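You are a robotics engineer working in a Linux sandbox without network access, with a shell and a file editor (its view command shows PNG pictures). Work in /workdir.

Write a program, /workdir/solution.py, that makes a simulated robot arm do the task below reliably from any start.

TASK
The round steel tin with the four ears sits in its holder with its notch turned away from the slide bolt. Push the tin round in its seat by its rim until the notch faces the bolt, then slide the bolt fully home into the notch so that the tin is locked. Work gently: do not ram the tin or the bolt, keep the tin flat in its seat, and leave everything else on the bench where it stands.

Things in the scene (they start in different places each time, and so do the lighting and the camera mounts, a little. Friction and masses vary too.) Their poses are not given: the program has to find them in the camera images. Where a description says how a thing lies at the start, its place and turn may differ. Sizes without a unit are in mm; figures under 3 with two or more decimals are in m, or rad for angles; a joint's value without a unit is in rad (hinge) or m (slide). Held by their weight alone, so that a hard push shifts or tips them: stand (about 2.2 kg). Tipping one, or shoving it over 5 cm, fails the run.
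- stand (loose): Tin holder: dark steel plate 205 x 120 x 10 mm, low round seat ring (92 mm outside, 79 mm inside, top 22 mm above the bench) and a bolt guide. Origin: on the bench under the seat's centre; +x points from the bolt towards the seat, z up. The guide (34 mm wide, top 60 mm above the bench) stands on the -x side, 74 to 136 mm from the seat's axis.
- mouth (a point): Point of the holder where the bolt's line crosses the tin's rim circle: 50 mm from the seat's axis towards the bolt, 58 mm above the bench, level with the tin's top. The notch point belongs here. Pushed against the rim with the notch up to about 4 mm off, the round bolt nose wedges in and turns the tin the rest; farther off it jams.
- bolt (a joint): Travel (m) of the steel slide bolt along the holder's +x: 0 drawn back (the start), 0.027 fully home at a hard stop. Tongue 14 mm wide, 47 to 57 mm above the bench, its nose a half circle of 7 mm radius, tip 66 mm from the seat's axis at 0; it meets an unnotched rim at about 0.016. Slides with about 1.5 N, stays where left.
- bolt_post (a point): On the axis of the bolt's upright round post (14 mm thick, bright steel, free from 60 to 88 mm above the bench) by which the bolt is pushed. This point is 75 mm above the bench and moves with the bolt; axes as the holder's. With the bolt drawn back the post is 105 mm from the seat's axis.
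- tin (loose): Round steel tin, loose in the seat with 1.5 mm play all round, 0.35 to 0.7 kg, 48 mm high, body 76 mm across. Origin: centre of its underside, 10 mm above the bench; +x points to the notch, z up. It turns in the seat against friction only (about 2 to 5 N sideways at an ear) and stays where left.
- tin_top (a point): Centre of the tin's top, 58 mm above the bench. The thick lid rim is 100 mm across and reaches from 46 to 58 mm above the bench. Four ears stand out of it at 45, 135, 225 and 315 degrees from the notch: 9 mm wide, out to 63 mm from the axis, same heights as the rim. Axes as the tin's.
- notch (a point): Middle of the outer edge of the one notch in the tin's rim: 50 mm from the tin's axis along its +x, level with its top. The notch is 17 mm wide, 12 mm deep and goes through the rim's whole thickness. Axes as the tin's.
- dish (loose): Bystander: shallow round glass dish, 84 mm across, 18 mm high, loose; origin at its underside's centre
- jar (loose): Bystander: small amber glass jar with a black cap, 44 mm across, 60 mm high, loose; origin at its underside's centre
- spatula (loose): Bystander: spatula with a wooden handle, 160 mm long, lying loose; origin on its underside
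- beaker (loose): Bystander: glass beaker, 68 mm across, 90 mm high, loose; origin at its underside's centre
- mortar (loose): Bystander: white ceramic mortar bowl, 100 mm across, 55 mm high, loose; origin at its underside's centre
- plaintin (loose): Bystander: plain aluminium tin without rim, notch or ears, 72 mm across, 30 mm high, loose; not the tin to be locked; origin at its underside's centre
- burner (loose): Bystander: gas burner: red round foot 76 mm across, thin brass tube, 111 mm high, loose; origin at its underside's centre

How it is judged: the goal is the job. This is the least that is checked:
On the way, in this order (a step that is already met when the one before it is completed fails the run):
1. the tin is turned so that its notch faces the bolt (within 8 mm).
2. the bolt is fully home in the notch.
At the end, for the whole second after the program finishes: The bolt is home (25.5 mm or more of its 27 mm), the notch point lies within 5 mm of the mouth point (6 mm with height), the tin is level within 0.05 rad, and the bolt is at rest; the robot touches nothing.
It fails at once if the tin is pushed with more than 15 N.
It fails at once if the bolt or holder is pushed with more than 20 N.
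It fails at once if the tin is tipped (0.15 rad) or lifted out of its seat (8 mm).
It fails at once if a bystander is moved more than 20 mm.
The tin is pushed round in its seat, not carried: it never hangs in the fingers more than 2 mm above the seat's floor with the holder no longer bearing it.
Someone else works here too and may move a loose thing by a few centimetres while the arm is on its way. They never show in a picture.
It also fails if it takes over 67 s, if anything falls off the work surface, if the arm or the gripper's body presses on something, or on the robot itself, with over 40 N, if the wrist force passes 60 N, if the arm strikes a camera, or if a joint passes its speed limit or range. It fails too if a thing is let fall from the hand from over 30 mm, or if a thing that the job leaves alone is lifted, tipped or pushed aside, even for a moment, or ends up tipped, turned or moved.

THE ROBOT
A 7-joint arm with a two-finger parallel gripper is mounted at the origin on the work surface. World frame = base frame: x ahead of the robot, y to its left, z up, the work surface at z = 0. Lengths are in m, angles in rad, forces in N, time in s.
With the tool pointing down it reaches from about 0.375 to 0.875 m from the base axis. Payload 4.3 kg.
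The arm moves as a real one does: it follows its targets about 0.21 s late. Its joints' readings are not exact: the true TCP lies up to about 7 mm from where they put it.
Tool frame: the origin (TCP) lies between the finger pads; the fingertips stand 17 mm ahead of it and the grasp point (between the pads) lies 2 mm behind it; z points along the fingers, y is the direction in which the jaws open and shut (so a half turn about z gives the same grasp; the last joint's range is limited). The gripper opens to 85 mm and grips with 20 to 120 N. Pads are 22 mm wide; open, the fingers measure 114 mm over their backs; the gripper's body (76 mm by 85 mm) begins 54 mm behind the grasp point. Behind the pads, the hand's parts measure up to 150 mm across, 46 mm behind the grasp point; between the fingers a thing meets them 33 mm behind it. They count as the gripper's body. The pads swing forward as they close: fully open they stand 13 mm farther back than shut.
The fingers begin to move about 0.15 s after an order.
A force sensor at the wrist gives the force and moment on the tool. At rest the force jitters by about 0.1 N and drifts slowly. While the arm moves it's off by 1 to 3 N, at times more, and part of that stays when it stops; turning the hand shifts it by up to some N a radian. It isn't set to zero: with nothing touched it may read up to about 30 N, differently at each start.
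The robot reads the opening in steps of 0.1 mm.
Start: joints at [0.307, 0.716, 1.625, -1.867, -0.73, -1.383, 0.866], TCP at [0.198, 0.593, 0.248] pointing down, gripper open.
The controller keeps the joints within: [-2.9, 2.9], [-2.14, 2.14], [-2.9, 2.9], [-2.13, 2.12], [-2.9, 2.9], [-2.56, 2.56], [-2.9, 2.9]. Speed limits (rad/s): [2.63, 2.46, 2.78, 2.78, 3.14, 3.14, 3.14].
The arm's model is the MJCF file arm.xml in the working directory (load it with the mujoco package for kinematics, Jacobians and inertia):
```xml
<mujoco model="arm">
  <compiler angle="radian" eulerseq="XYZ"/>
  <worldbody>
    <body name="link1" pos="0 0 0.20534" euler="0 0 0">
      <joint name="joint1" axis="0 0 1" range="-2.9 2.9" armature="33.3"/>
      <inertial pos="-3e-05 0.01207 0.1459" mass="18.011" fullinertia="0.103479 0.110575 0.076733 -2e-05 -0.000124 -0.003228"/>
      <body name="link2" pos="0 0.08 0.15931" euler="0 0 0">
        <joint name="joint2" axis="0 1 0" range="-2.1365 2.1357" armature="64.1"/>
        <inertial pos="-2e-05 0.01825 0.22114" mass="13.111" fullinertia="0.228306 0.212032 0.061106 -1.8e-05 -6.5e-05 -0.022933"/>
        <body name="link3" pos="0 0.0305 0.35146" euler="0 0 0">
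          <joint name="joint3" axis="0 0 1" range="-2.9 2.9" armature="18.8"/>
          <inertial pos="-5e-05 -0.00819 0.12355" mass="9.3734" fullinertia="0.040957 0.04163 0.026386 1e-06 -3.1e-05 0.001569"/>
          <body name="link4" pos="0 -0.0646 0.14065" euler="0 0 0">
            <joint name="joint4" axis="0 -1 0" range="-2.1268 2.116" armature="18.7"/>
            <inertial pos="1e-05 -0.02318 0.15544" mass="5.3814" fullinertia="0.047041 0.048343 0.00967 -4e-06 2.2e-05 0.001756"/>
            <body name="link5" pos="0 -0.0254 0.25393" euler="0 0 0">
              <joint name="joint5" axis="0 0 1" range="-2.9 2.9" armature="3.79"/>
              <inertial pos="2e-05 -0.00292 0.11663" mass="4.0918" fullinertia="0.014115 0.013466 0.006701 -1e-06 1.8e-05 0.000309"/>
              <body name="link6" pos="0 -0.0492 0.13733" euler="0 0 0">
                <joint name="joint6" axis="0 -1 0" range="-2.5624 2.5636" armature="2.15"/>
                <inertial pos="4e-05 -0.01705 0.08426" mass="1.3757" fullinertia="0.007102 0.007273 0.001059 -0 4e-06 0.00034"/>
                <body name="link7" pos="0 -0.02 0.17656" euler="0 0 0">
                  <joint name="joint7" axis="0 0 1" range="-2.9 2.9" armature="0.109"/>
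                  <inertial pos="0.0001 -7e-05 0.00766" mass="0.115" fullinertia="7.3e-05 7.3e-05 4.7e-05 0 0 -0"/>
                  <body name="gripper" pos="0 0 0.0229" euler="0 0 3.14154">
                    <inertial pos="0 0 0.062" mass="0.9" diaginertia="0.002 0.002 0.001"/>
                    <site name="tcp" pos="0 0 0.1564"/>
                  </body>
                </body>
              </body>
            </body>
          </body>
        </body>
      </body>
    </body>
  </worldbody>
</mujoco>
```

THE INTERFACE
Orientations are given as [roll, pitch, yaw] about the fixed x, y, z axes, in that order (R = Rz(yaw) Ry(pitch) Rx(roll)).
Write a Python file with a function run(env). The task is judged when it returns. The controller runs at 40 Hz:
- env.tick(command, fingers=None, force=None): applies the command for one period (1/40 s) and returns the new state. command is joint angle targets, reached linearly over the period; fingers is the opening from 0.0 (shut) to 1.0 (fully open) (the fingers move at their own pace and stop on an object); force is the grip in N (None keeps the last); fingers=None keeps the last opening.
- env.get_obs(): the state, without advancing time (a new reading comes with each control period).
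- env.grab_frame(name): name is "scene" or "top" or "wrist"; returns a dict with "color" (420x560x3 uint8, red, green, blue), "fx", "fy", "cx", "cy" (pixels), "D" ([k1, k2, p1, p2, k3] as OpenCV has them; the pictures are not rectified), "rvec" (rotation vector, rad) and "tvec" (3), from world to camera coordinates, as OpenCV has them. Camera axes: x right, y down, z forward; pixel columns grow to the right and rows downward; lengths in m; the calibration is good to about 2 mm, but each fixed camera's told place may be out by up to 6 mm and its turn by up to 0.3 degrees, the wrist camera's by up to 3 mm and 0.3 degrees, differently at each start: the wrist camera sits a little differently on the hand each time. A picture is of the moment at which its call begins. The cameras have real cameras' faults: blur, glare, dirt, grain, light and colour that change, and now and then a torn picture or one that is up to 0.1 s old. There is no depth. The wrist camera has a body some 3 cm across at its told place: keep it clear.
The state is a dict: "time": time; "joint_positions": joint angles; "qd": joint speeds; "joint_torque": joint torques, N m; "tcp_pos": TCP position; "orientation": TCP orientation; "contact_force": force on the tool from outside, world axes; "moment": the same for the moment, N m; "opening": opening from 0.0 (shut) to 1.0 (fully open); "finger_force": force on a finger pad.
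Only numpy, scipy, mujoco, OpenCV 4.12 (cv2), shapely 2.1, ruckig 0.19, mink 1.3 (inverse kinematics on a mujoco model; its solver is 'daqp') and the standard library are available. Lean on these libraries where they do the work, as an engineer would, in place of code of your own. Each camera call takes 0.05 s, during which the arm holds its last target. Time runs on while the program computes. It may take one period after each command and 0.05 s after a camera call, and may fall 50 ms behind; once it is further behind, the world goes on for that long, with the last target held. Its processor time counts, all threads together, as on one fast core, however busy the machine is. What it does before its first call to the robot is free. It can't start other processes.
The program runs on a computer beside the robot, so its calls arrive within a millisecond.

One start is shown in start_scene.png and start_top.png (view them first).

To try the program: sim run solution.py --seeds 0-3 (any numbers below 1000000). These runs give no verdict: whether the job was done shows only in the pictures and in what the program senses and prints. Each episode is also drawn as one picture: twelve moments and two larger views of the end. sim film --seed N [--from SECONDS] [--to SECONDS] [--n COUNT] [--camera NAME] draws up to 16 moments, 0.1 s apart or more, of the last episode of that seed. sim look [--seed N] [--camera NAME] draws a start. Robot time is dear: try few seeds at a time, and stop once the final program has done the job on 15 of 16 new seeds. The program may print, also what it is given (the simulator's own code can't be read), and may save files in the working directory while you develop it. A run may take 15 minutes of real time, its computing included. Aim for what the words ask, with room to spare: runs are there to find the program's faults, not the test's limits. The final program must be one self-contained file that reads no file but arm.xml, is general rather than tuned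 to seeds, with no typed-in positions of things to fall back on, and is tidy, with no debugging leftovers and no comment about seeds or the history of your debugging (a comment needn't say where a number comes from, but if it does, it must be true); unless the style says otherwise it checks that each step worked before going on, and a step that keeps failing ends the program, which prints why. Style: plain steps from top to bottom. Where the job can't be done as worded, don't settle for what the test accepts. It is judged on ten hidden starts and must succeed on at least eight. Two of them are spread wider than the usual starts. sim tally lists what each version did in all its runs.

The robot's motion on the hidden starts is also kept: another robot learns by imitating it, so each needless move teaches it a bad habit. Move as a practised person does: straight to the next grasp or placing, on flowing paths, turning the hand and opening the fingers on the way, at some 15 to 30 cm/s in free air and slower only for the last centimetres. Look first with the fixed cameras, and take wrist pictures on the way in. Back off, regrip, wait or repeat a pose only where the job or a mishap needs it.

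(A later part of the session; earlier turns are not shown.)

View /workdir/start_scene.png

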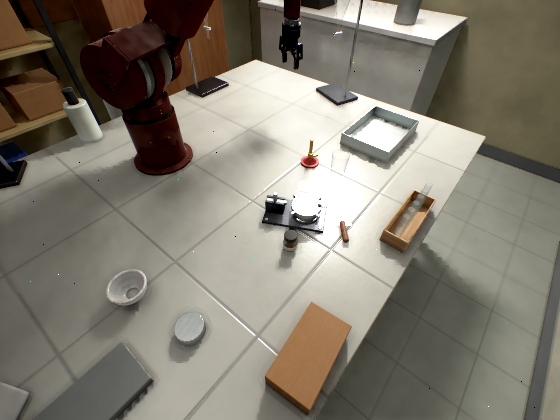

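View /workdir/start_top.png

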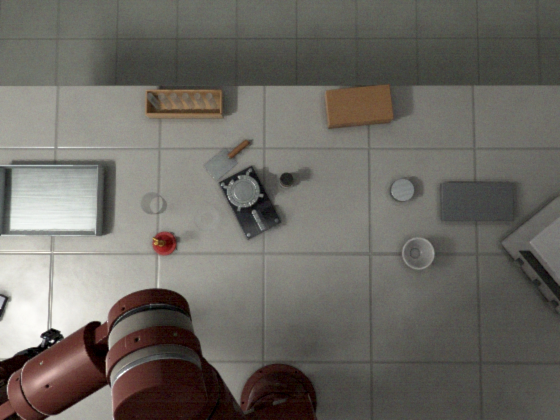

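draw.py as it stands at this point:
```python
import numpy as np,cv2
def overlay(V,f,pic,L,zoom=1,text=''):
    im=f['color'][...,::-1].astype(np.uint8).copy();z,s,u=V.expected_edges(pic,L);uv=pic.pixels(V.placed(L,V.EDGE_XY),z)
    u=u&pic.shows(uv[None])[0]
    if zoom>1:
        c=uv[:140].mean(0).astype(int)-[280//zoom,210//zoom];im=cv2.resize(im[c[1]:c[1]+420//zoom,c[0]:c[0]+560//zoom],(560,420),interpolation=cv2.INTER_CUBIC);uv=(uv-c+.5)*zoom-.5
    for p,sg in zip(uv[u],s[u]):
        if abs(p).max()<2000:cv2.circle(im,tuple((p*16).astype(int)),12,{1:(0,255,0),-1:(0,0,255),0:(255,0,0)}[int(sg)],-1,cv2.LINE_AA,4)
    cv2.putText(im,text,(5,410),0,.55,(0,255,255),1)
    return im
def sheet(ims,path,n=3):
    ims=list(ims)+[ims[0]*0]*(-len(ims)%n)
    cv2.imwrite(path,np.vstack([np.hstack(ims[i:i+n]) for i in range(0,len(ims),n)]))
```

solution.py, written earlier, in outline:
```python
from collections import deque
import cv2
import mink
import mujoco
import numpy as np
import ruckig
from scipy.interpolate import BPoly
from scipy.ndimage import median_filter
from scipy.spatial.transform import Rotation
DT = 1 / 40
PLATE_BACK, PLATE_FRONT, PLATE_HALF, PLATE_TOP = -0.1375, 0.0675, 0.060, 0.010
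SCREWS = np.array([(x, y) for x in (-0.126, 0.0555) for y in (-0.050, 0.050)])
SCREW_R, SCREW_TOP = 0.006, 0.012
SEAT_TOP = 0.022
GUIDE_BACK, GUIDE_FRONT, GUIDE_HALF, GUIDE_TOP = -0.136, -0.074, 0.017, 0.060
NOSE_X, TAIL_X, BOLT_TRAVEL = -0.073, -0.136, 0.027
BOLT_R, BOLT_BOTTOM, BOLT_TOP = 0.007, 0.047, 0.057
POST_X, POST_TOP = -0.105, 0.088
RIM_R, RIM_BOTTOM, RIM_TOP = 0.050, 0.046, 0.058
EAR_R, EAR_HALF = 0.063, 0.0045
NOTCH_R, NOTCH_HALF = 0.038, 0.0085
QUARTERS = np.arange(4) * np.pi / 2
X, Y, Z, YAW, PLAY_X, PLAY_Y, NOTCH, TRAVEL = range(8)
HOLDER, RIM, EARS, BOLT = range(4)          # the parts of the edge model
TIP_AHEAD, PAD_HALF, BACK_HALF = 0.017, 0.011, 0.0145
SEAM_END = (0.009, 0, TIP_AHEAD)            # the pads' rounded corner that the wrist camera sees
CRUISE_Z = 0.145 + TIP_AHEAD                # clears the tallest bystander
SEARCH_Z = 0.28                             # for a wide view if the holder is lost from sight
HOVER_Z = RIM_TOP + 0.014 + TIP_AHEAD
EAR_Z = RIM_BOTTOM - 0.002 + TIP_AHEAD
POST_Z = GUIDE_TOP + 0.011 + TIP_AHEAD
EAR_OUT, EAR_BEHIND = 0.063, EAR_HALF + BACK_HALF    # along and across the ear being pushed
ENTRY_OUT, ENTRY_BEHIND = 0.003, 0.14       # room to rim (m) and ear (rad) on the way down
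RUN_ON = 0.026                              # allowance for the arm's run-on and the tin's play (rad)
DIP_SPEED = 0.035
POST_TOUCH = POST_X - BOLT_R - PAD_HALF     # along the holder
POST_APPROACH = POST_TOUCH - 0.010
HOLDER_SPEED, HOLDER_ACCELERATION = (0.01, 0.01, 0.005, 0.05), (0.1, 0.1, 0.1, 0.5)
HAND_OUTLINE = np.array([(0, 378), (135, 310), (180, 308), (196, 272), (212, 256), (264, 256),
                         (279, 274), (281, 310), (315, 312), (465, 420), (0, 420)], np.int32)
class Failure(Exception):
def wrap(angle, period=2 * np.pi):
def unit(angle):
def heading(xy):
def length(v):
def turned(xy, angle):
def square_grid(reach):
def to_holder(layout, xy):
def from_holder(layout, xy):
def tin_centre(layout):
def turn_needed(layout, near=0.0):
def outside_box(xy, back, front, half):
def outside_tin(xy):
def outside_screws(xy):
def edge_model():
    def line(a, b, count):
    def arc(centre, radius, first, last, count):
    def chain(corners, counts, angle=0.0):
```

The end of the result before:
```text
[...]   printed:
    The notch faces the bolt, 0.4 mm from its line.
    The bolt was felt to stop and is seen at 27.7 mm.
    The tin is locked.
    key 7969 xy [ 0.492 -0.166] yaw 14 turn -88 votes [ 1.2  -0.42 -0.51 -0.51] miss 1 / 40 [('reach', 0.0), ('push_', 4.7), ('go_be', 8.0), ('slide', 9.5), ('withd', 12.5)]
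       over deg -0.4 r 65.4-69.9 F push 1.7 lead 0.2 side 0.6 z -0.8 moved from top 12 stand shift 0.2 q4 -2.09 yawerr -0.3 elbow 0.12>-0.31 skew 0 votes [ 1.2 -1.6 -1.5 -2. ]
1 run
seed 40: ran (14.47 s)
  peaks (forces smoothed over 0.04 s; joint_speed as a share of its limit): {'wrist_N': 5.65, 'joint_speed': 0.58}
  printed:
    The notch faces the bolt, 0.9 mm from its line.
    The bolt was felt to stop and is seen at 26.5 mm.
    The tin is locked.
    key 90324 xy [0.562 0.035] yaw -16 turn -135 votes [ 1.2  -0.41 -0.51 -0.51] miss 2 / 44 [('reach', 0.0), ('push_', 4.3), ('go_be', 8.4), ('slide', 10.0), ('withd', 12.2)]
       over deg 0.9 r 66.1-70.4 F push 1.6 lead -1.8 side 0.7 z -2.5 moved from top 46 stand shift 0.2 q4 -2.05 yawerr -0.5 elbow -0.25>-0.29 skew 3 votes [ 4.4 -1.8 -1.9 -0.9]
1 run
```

```bash
cd /workdir; sim run solution.py --seeds 2000-2007 | grep -v drawn
```

```text
seed 2000: ran (14.82 s)
  peaks (forces smoothed over 0.04 s; joint_speed as a share of its limit): {'wrist_N': 7.07, 'joint_speed': 0.62}
  printed:
    The notch faces the bolt, 0.7 mm from its line.
    The bolt was felt to stop and is seen at 27.3 mm.
    The tin is locked.
seed 2001: ran (14.42 s)
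  peaks (forces smoothed over 0.04 s; joint_speed as a share of its limit): {'wrist_N': 6.68, 'joint_speed': 0.5}
  printed:
    The notch faces the bolt, 1.1 mm from its line.
    The bolt was felt to stop and is seen at 27.2 mm.
    The tin is locked.
seed 2002: ran (13.05 s)
  peaks (forces smoothed over 0.04 s; joint_speed as a share of its limit): {'wrist_N': 6.3, 'joint_speed': 0.59}
  printed:
    The notch faces the bolt, 0.2 mm from its line.
    The bolt was felt to stop and is seen at 26.3 mm.
    The tin is locked.
seed 2003: ran (16.35 s)
  peaks (forces smoothed over 0.04 s; joint_speed as a share of its limit): {'wrist_N': 7.93, 'joint_speed': 0.53}
  printed:
    The notch faces the bolt, 2.5 mm from its line.
    The bolt was felt to stop and is seen at 27.0 mm.
    The tin is locked.
seed 2004: ran (16.57 s)
  peaks (forces smoothed over 0.04 s; joint_speed as a share of its limit): {'wrist_N': 7.96, 'joint_speed': 0.54}
  printed:
    The notch faces the bolt, 0.8 mm from its line.
    The bolt was felt to stop and is seen at 27.3 mm.
    The tin is locked.
seed 2005: ran (15.5 s)
  peaks (forces smoothed over 0.04 s; joint_speed as a share of its limit): {'wrist_N': 4.96, 'joint_speed': 0.48}
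  printed:
    The notch faces the bolt, 0.5 mm from its line.
    The bolt was felt to stop and is seen at 26.7 mm.
    The tin is locked.
seed 2006: ran (15.67 s)
  peaks (forces smoothed over 0.04 s; joint_speed as a share of its limit): {'wrist_N': 7.19, 'joint_speed': 0.56}
  printed:
    The notch faces the bolt, 0.4 mm from its line.
    The bolt was felt to stop and is seen at 26.4 mm.
    The tin is locked.
seed 2007: ran (14.4 s)
  peaks (forces smoothed over 0.04 s; joint_speed as a share of its limit): {'wrist_N': 6.22, 'joint_speed': 0.57}
  printed:
    The notch faces the bolt, 0.6 mm from its line.
    The bolt was felt to stop and is seen at 27.0 mm.
    The tin is locked.
8 run
```

```bash
cd /workdir; sim run solution.py --seeds 2008-2015 | grep -v drawn; python - <<'E'
import cv2,glob,numpy as np
ims=[]
for s in range(2000,2016):
    im=cv2.imread(glob.glob(f'pics/film_*_{s}.png')[0])[675:995,40:520].copy();cv2.putText(im,str(s),(5,310),0,.7,(0,0,255),2);ims.append(im)
cv2.imwrite('m.png',np.vstack([np.hstack(ims[i:i+4]) for i in range(0,16,4)]))
E
sim tally | cut -c1-210
```

View /workdir/m.png

```text
seed 2008: ran (13.3 s)
  peaks (forces smoothed over 0.04 s; joint_speed as a share of its limit): {'wrist_N': 6.18, 'joint_speed': 0.34}
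  printed:
    The notch faces the bolt, 1.0 mm from its line.
    The bolt was felt to stop and is seen at 26.9 mm.
    The tin is locked.
seed 2009: ran (32.9 s)
  peaks (forces smoothed over 0.04 s; joint_speed as a share of its limit): {'wrist_N': 1.0, 'joint_speed': 0.56}
  printed:
    Attempt 1 failed: the wrist camera gives no steady view of the tin and its notch.
    Attempt 2 failed: the wrist camera gives no steady view of the tin and its notch.
    Attempt 3 failed: the wrist camera gives no steady view of the tin and its notch.
    Giving up: the tin was not seen locked after three attempts.
seed 2010: ran (14.05 s)
  peaks (forces smoothed over 0.04 s; joint_speed as a share of its limit): {'wrist_N': 4.89, 'joint_speed': 0.39}
  printed:
    The notch faces the bolt, 1.3 mm from its line.
    The bolt was felt to stop and is seen at 26.1 mm.
    The tin is locked.
seed 2011: ran (13.5 s)
  peaks (forces smoothed over 0.04 s; joint_speed as a share of its limit): {'wrist_N': 5.14, 'joint_speed': 0.38}
  printed:
    The notch faces the bolt, 1.2 mm from its line.
    The bolt was felt to stop and is seen at 26.4 mm.
    The tin is locked.
seed 2012: ran (15.35 s)
  peaks (forces smoothed over 0.04 s; joint_speed as a share of its limit): {'wrist_N': 6.35, 'joint_speed': 0.63}
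  printed:
    The notch faces the bolt, 0.6 mm from its line.
    The bolt was felt to stop and is seen at 26.1 mm.
    The tin is locked.
seed 2013: ran (13.7 s)
  peaks (forces smoothed over 0.04 s; joint_speed as a share of its limit): {'wrist_N': 6.4, 'joint_speed': 0.54}
  printed:
    The notch faces the bolt, 1.2 mm from its line.
    The bolt was felt to stop and is seen at 27.0 mm.
    The tin is locked.
seed 2014: ran (15.05 s)
  peaks (forces smoothed over 0.04 s; joint_speed as a share of its limit): {'wrist_N': 6.46, 'joint_speed': 0.45}
  printed:
    The notch faces the bolt, 1.7 mm from its line.
    The bolt was felt to stop and is seen at 26.8 mm.
    The tin is locked.
seed 2015: ran (14.42 s)
  peaks (forces smoothed over 0.04 s; joint_speed as a share of its limit): {'wrist_N': 6.9, 'joint_speed': 0.5}
  printed:
    The notch faces the bolt, 1.2 mm from its line.
    The bolt was felt to stop and is seen at 27.7 mm.
    The tin is locked.
8 run
versions 1-10: 29 runs
version 11, dev.py: 1 runs, on seeds 42; peak wrist force 6 N, highest fall 0 mm, largest shift of a thing to be left alone 0 mm
version 12, dev.py: 6 runs, on seeds 101,103,105,129,131,133; peak wrist force 8 N, highest fall 0 mm, largest shift of a thing to be left alone 0 mm
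version 13, dev.py: 1 runs, on seeds 43; peak wrist force 1 N, highest fall 0 mm, largest shift of a thing to be left alone 0 mm
version 14, dev.py: 1 runs, on seeds 44; peak wrist force 6 N, highest fall 0 mm, largest shift of a thing to be left alone 0 mm
version 15, dev.py: 1 runs, on seeds 43; peak wrist force 6 N, highest fall 0 mm, largest shift of a thing to be left alone 0 mm
version 16, dev.py: 1 runs, on seeds 45; peak wrist force 6 N, highest fall 0 mm, largest shift of a thing to be left alone 0 mm
version 17, dev.py: 1 runs, on seeds 41; peak wrist force 9 N, highest fall 0 mm, largest shift of a thing to be left alone 0 mm
version 18, solution.py: 8 runs, on seeds 1000-1007; peak wrist force 9 N, highest fall 0 mm, largest shift of a thing to be left alone 0 mm
version 19, dev.py: 1 runs, on seeds 1005; peak wrist force 9 N, highest fall 0 mm, largest shift of a thing to be left alone 0 mm
version 20, dev.py: 3 runs, on seeds 0,26,1005; peak wrist force 9 N, highest fall 0 mm, largest shift of a thing to be left alone 0 mm
version 21, dev.py: 1 runs, on seeds 40; peak wrist force 6 N, highest fall 0 mm, largest shift of a thing to be left alone 0 mm
version 22, solution.py as it stands: 16 runs, on seeds 2000-2015; peak wrist force 8 N, highest fall 0 mm, largest shift of a thing to be left alone 0 mm
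```

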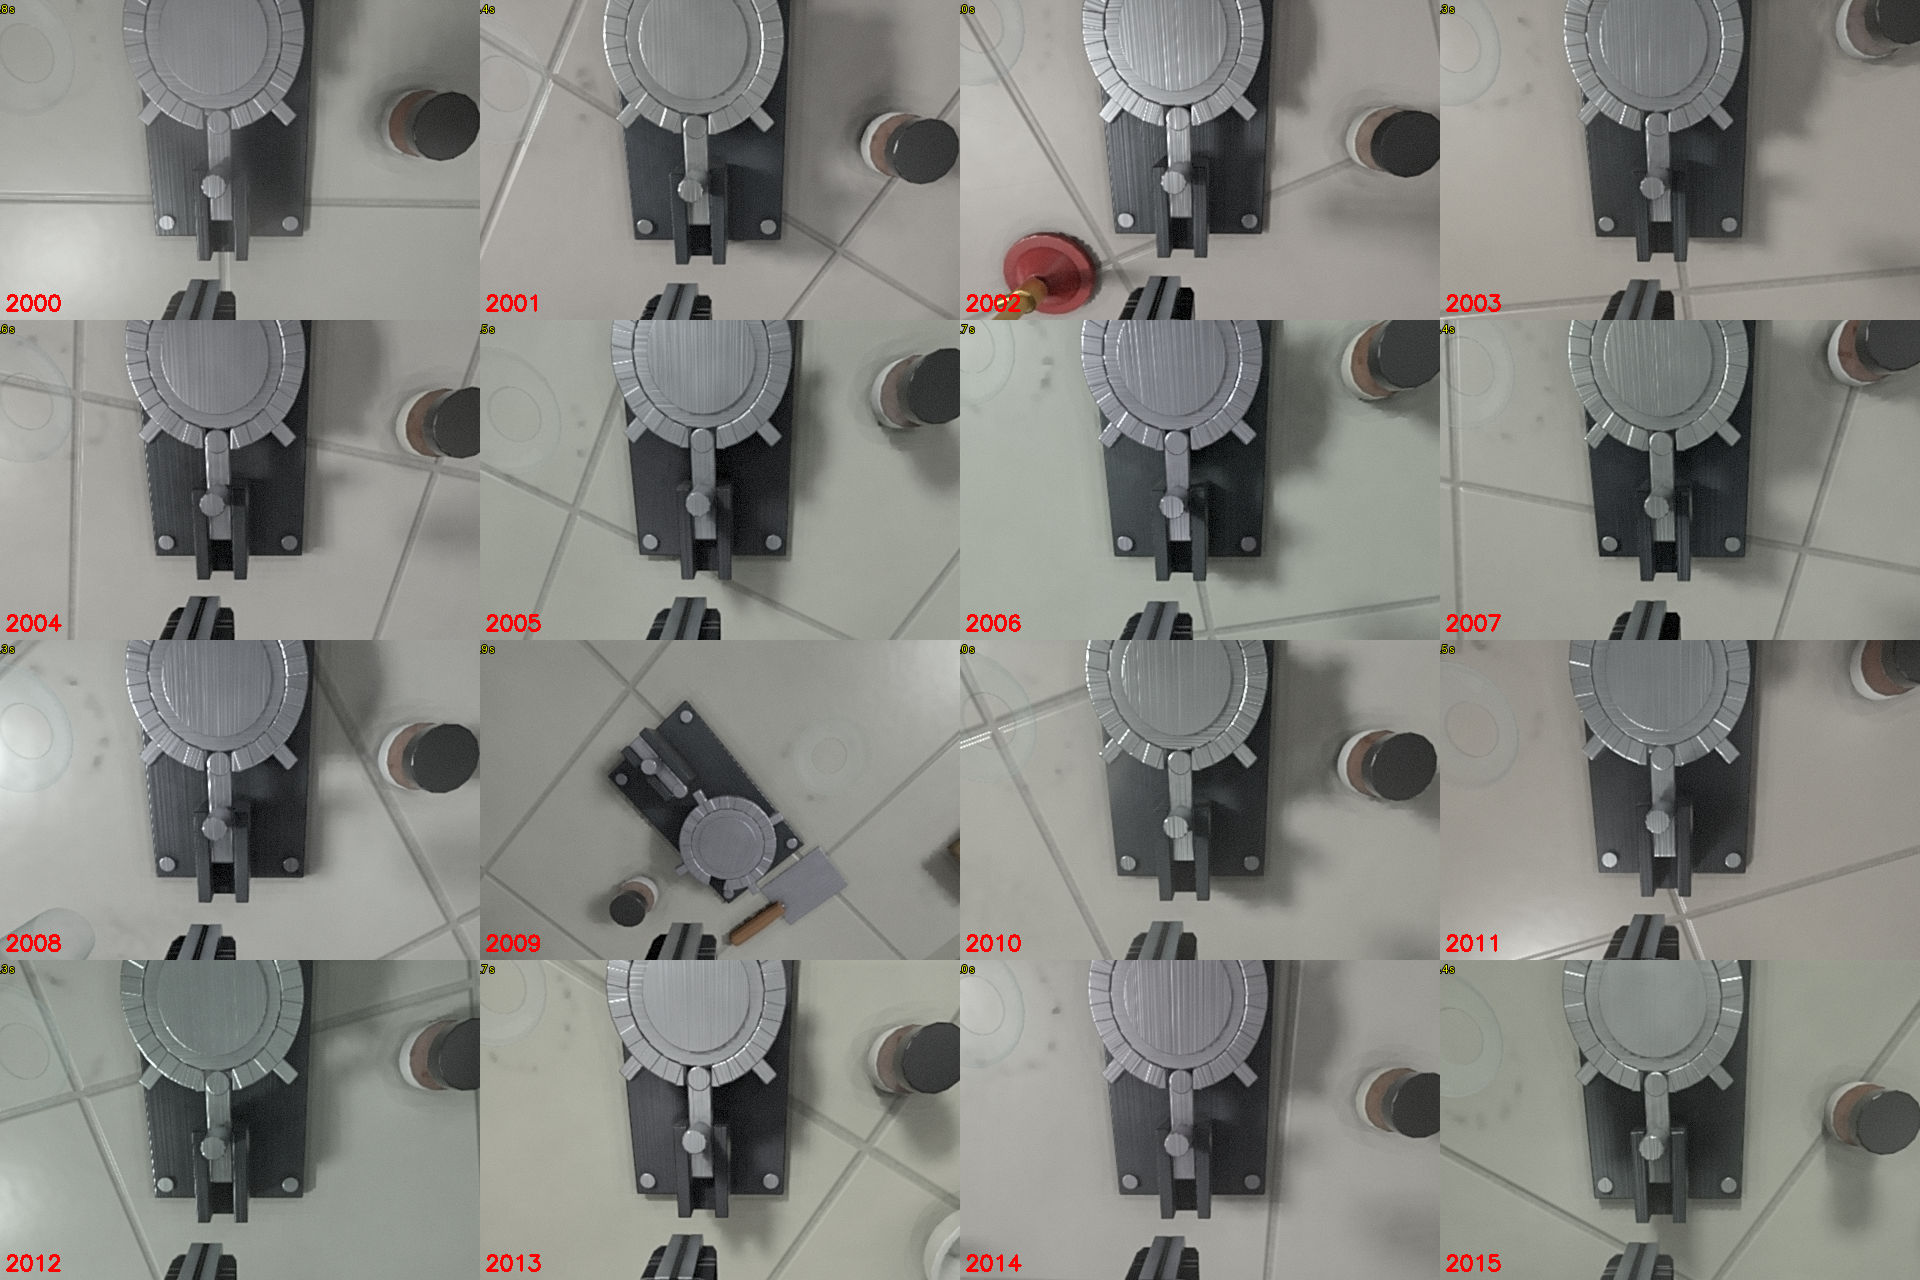

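```bash
cd /workdir; sim film --seed 2009 --from 0 --to 3.3 --n 12 --camera top; cp pics/$(ls -t pics | head -1) f.png; sim film --seed 2009 --from 2.2 --to 6.7 --n 16 --camera wrist; cp pics/$(ls -t pics | head -1) m0.png
```

View /workdir/f.png

View /workdir/m0.png

```text
picture: /workdir/pics/part_0_2009.png
picture: /workdir/pics/part_1_2009.png
```

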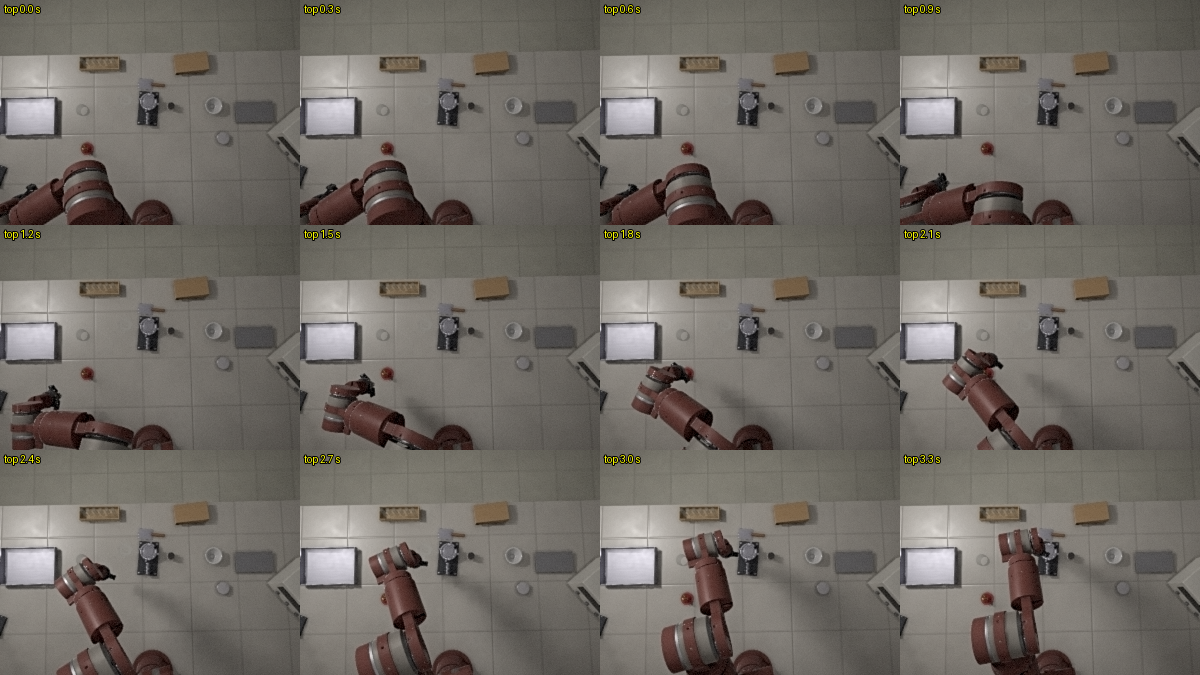

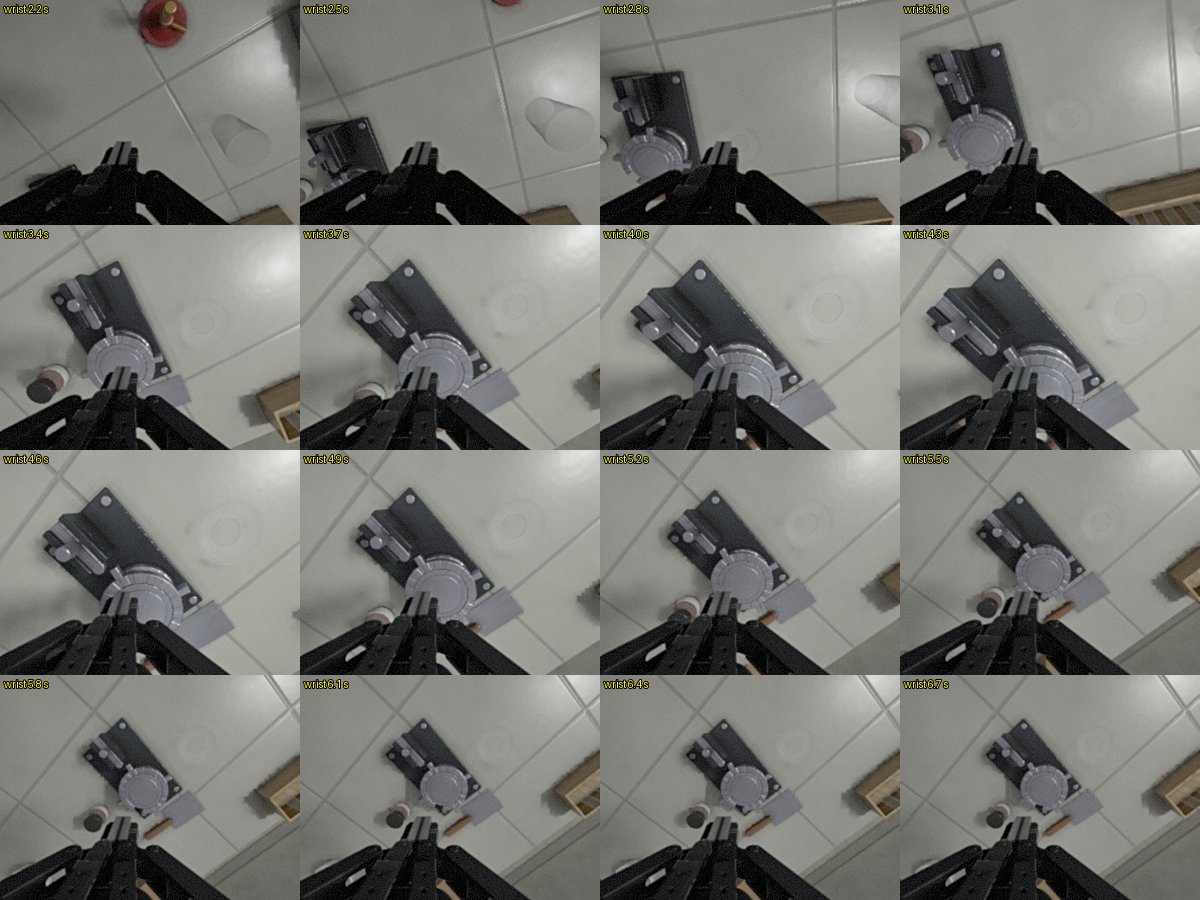

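```bash
cd /workdir; for s in 2009 $(seq 3000 3199); do p=$(sim look --seed $s --camera top | cut -d' ' -f2); mv $p data/top_$s.png; done
cat > t13.py <<'E'
import pickle,glob,solution as V
from solution import *
from draw import *
from multiprocessing import Pool
cv2.setNumThreads(1);np.set_printoptions(precision=2,suppress=True,linewidth=190)
f0=pickle.load(open('data/start_17334.pkl','rb'))['top'][0]
ms=V.measure;log=[]
def m(*a):
    r=ms(*a);log.append(r);return r
V.measure=m
def one(p):
    f={**f0,'color':cv2.imread(p)[...,::-1]}
    class E:grab_frame=lambda s,n:f
    try:t=find_tin(E());L=t.layout;v=t.notch_votes;q=[r[1] for r in log if r[0] is L][0]
    except Failure:L,q=log[-1];v=np.zeros(4)
    return q.min(),p,q,L,v,overlay(V,f,Picture(f),L,3,p)
R=sorted(Pool(4).map(one,glob.glob('data/top_*')),key=lambda r:r[0])
for r in R[:6]+[r for r in R if '2009' in r[1] or abs(wrap(r[3][3]))>.8]:print(*r[1:5])
print(len(R),'min margin',np.sort([r[4][0]-r[4][1:].max() for r in R])[:8]);sheet([r[5] for r in R[:5]+[r for r in R if '2009' in r[1]]],'m.png')
import sys;pickle.dump({r[1]:r[3] for r in R},open(sys.argv[1],'wb'))
E
OMP_NUM_THREADS=1 python t13.py data/before.pkl
```

View /workdir/m.png

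```text
data/top_3087.png [0.99 1.   0.78] [ 0.62  0.07  0.    0.32 -0.    0.    2.58  0.  ] [ 0.32 -0.5  -0.5  -0.51]
data/top_3034.png [1.   1.   0.79] [ 0.64 -0.03  0.    0.21 -0.    0.    1.02  0.  ] [ 1.2  -0.29 -0.51 -0.51]
data/top_123.png [0.98 1.   0.79] [ 0.64 -0.17  0.   -0.39  0.    0.    4.82  0.  ] [ 0.8  -0.51 -0.5  -0.49]
data/top_3140.png [1.   1.   0.79] [ 0.72  0.06  0.    0.41 -0.    0.    2.53  0.  ] [ 0.3  -0.51 -0.51 -0.51]
data/top_3035.png [1.  1.  0.8] [ 0.64 -0.12  0.   -0.05  0.    0.    2.    0.  ] [ 0.22 -0.43 -0.24 -0.41]
data/top_3011.png [1.  1.  0.8] [ 0.54 -0.03  0.    0.06  0.   -0.    2.34  0.  ] [ 0.04 -0.37 -0.51 -0.51]
data/top_2009.png [1.   1.   0.86] [ 0.68 -0.01  0.   -0.08  0.    0.    5.22  0.  ] [ 1.2  -0.29 -0.51 -0.45]
271 min margin [0.07 0.41 0.46 0.61 0.63 0.66 0.67 0.68]
```

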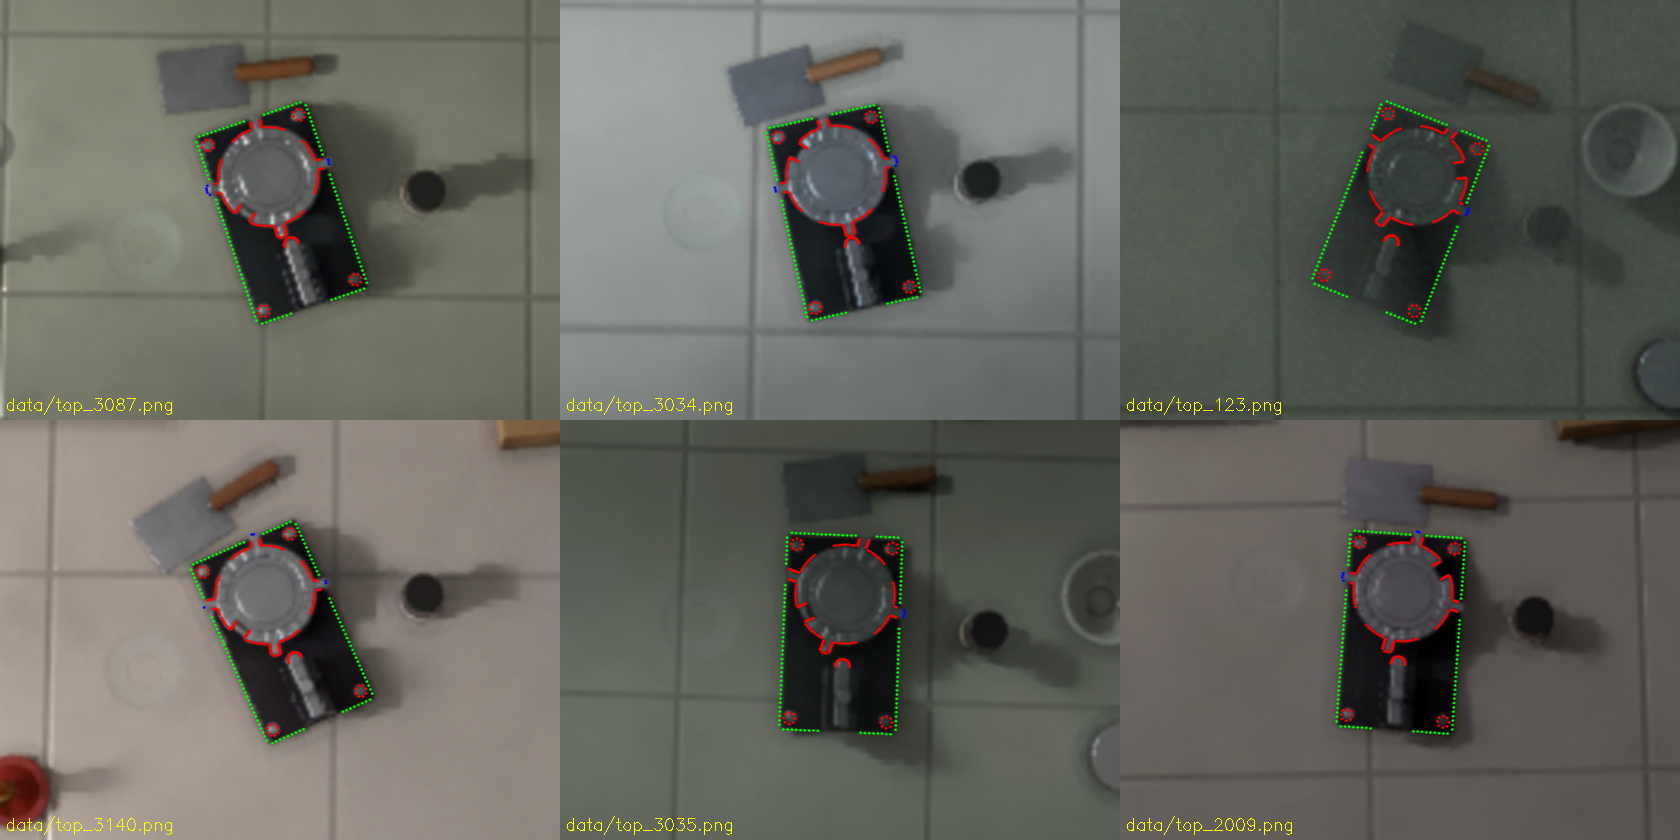

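```bash
cd /workdir; cat > t14.py <<'E'
import pickle,glob
from solution import *
from multiprocessing import Pool
cv2.setNumThreads(1)
def one(p):
    rng=np.random.default_rng(2);D=pickle.load(open(p,'rb'));T=D['marks'][1][2];R=[];looks=[l for l in D['looks'] if l['step'][0]=='r']
    for l in looks[:4]:
        for k in range(60):
            g=T.copy();g[Z]=0;g[:2]+=rng.uniform(0,.025)*unit(rng.uniform(0,7))
            t=Tracker(g,np.zeros(4));t.camera_shifts=[tuple(l['shift'])];ok=t.update(l['frame'],holder_share=.75) is not None
            R.append((ok,ok and length(tin_centre(t.layout)-tin_centre(T))>.015))
    return R
R=np.array(sum(Pool(4).map(one,glob.glob('data/r_*')),[]));print('trials',len(R),'accepted, wrongly accepted',R.sum(0))
E
OMP_NUM_THREADS=1 python t14.py; mkdir -p /tmp/devfiles; mv t*.py idn*.py probe.py vis.py draw.py plot.py show.py dev.py devtail.py ed.py *.sh m*.png f.png data /tmp/devfiles/; rm -rf __pycache__; ls; grep -n -i "seed\|debug\|pickle\|open(" solution.py; sim tally | tail -1
```

```text
trials 1680 accepted, wrongly accepted [1089   58]
arm.xml
pics
solution.py
start_scene.png
start_top.png
version 22, solution.py as it stands: 16 runs, on seeds 2000-2015; peak wrist force 8 N, highest fall 0 mm, largest shift of a thing to be left alone 0 mm
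```

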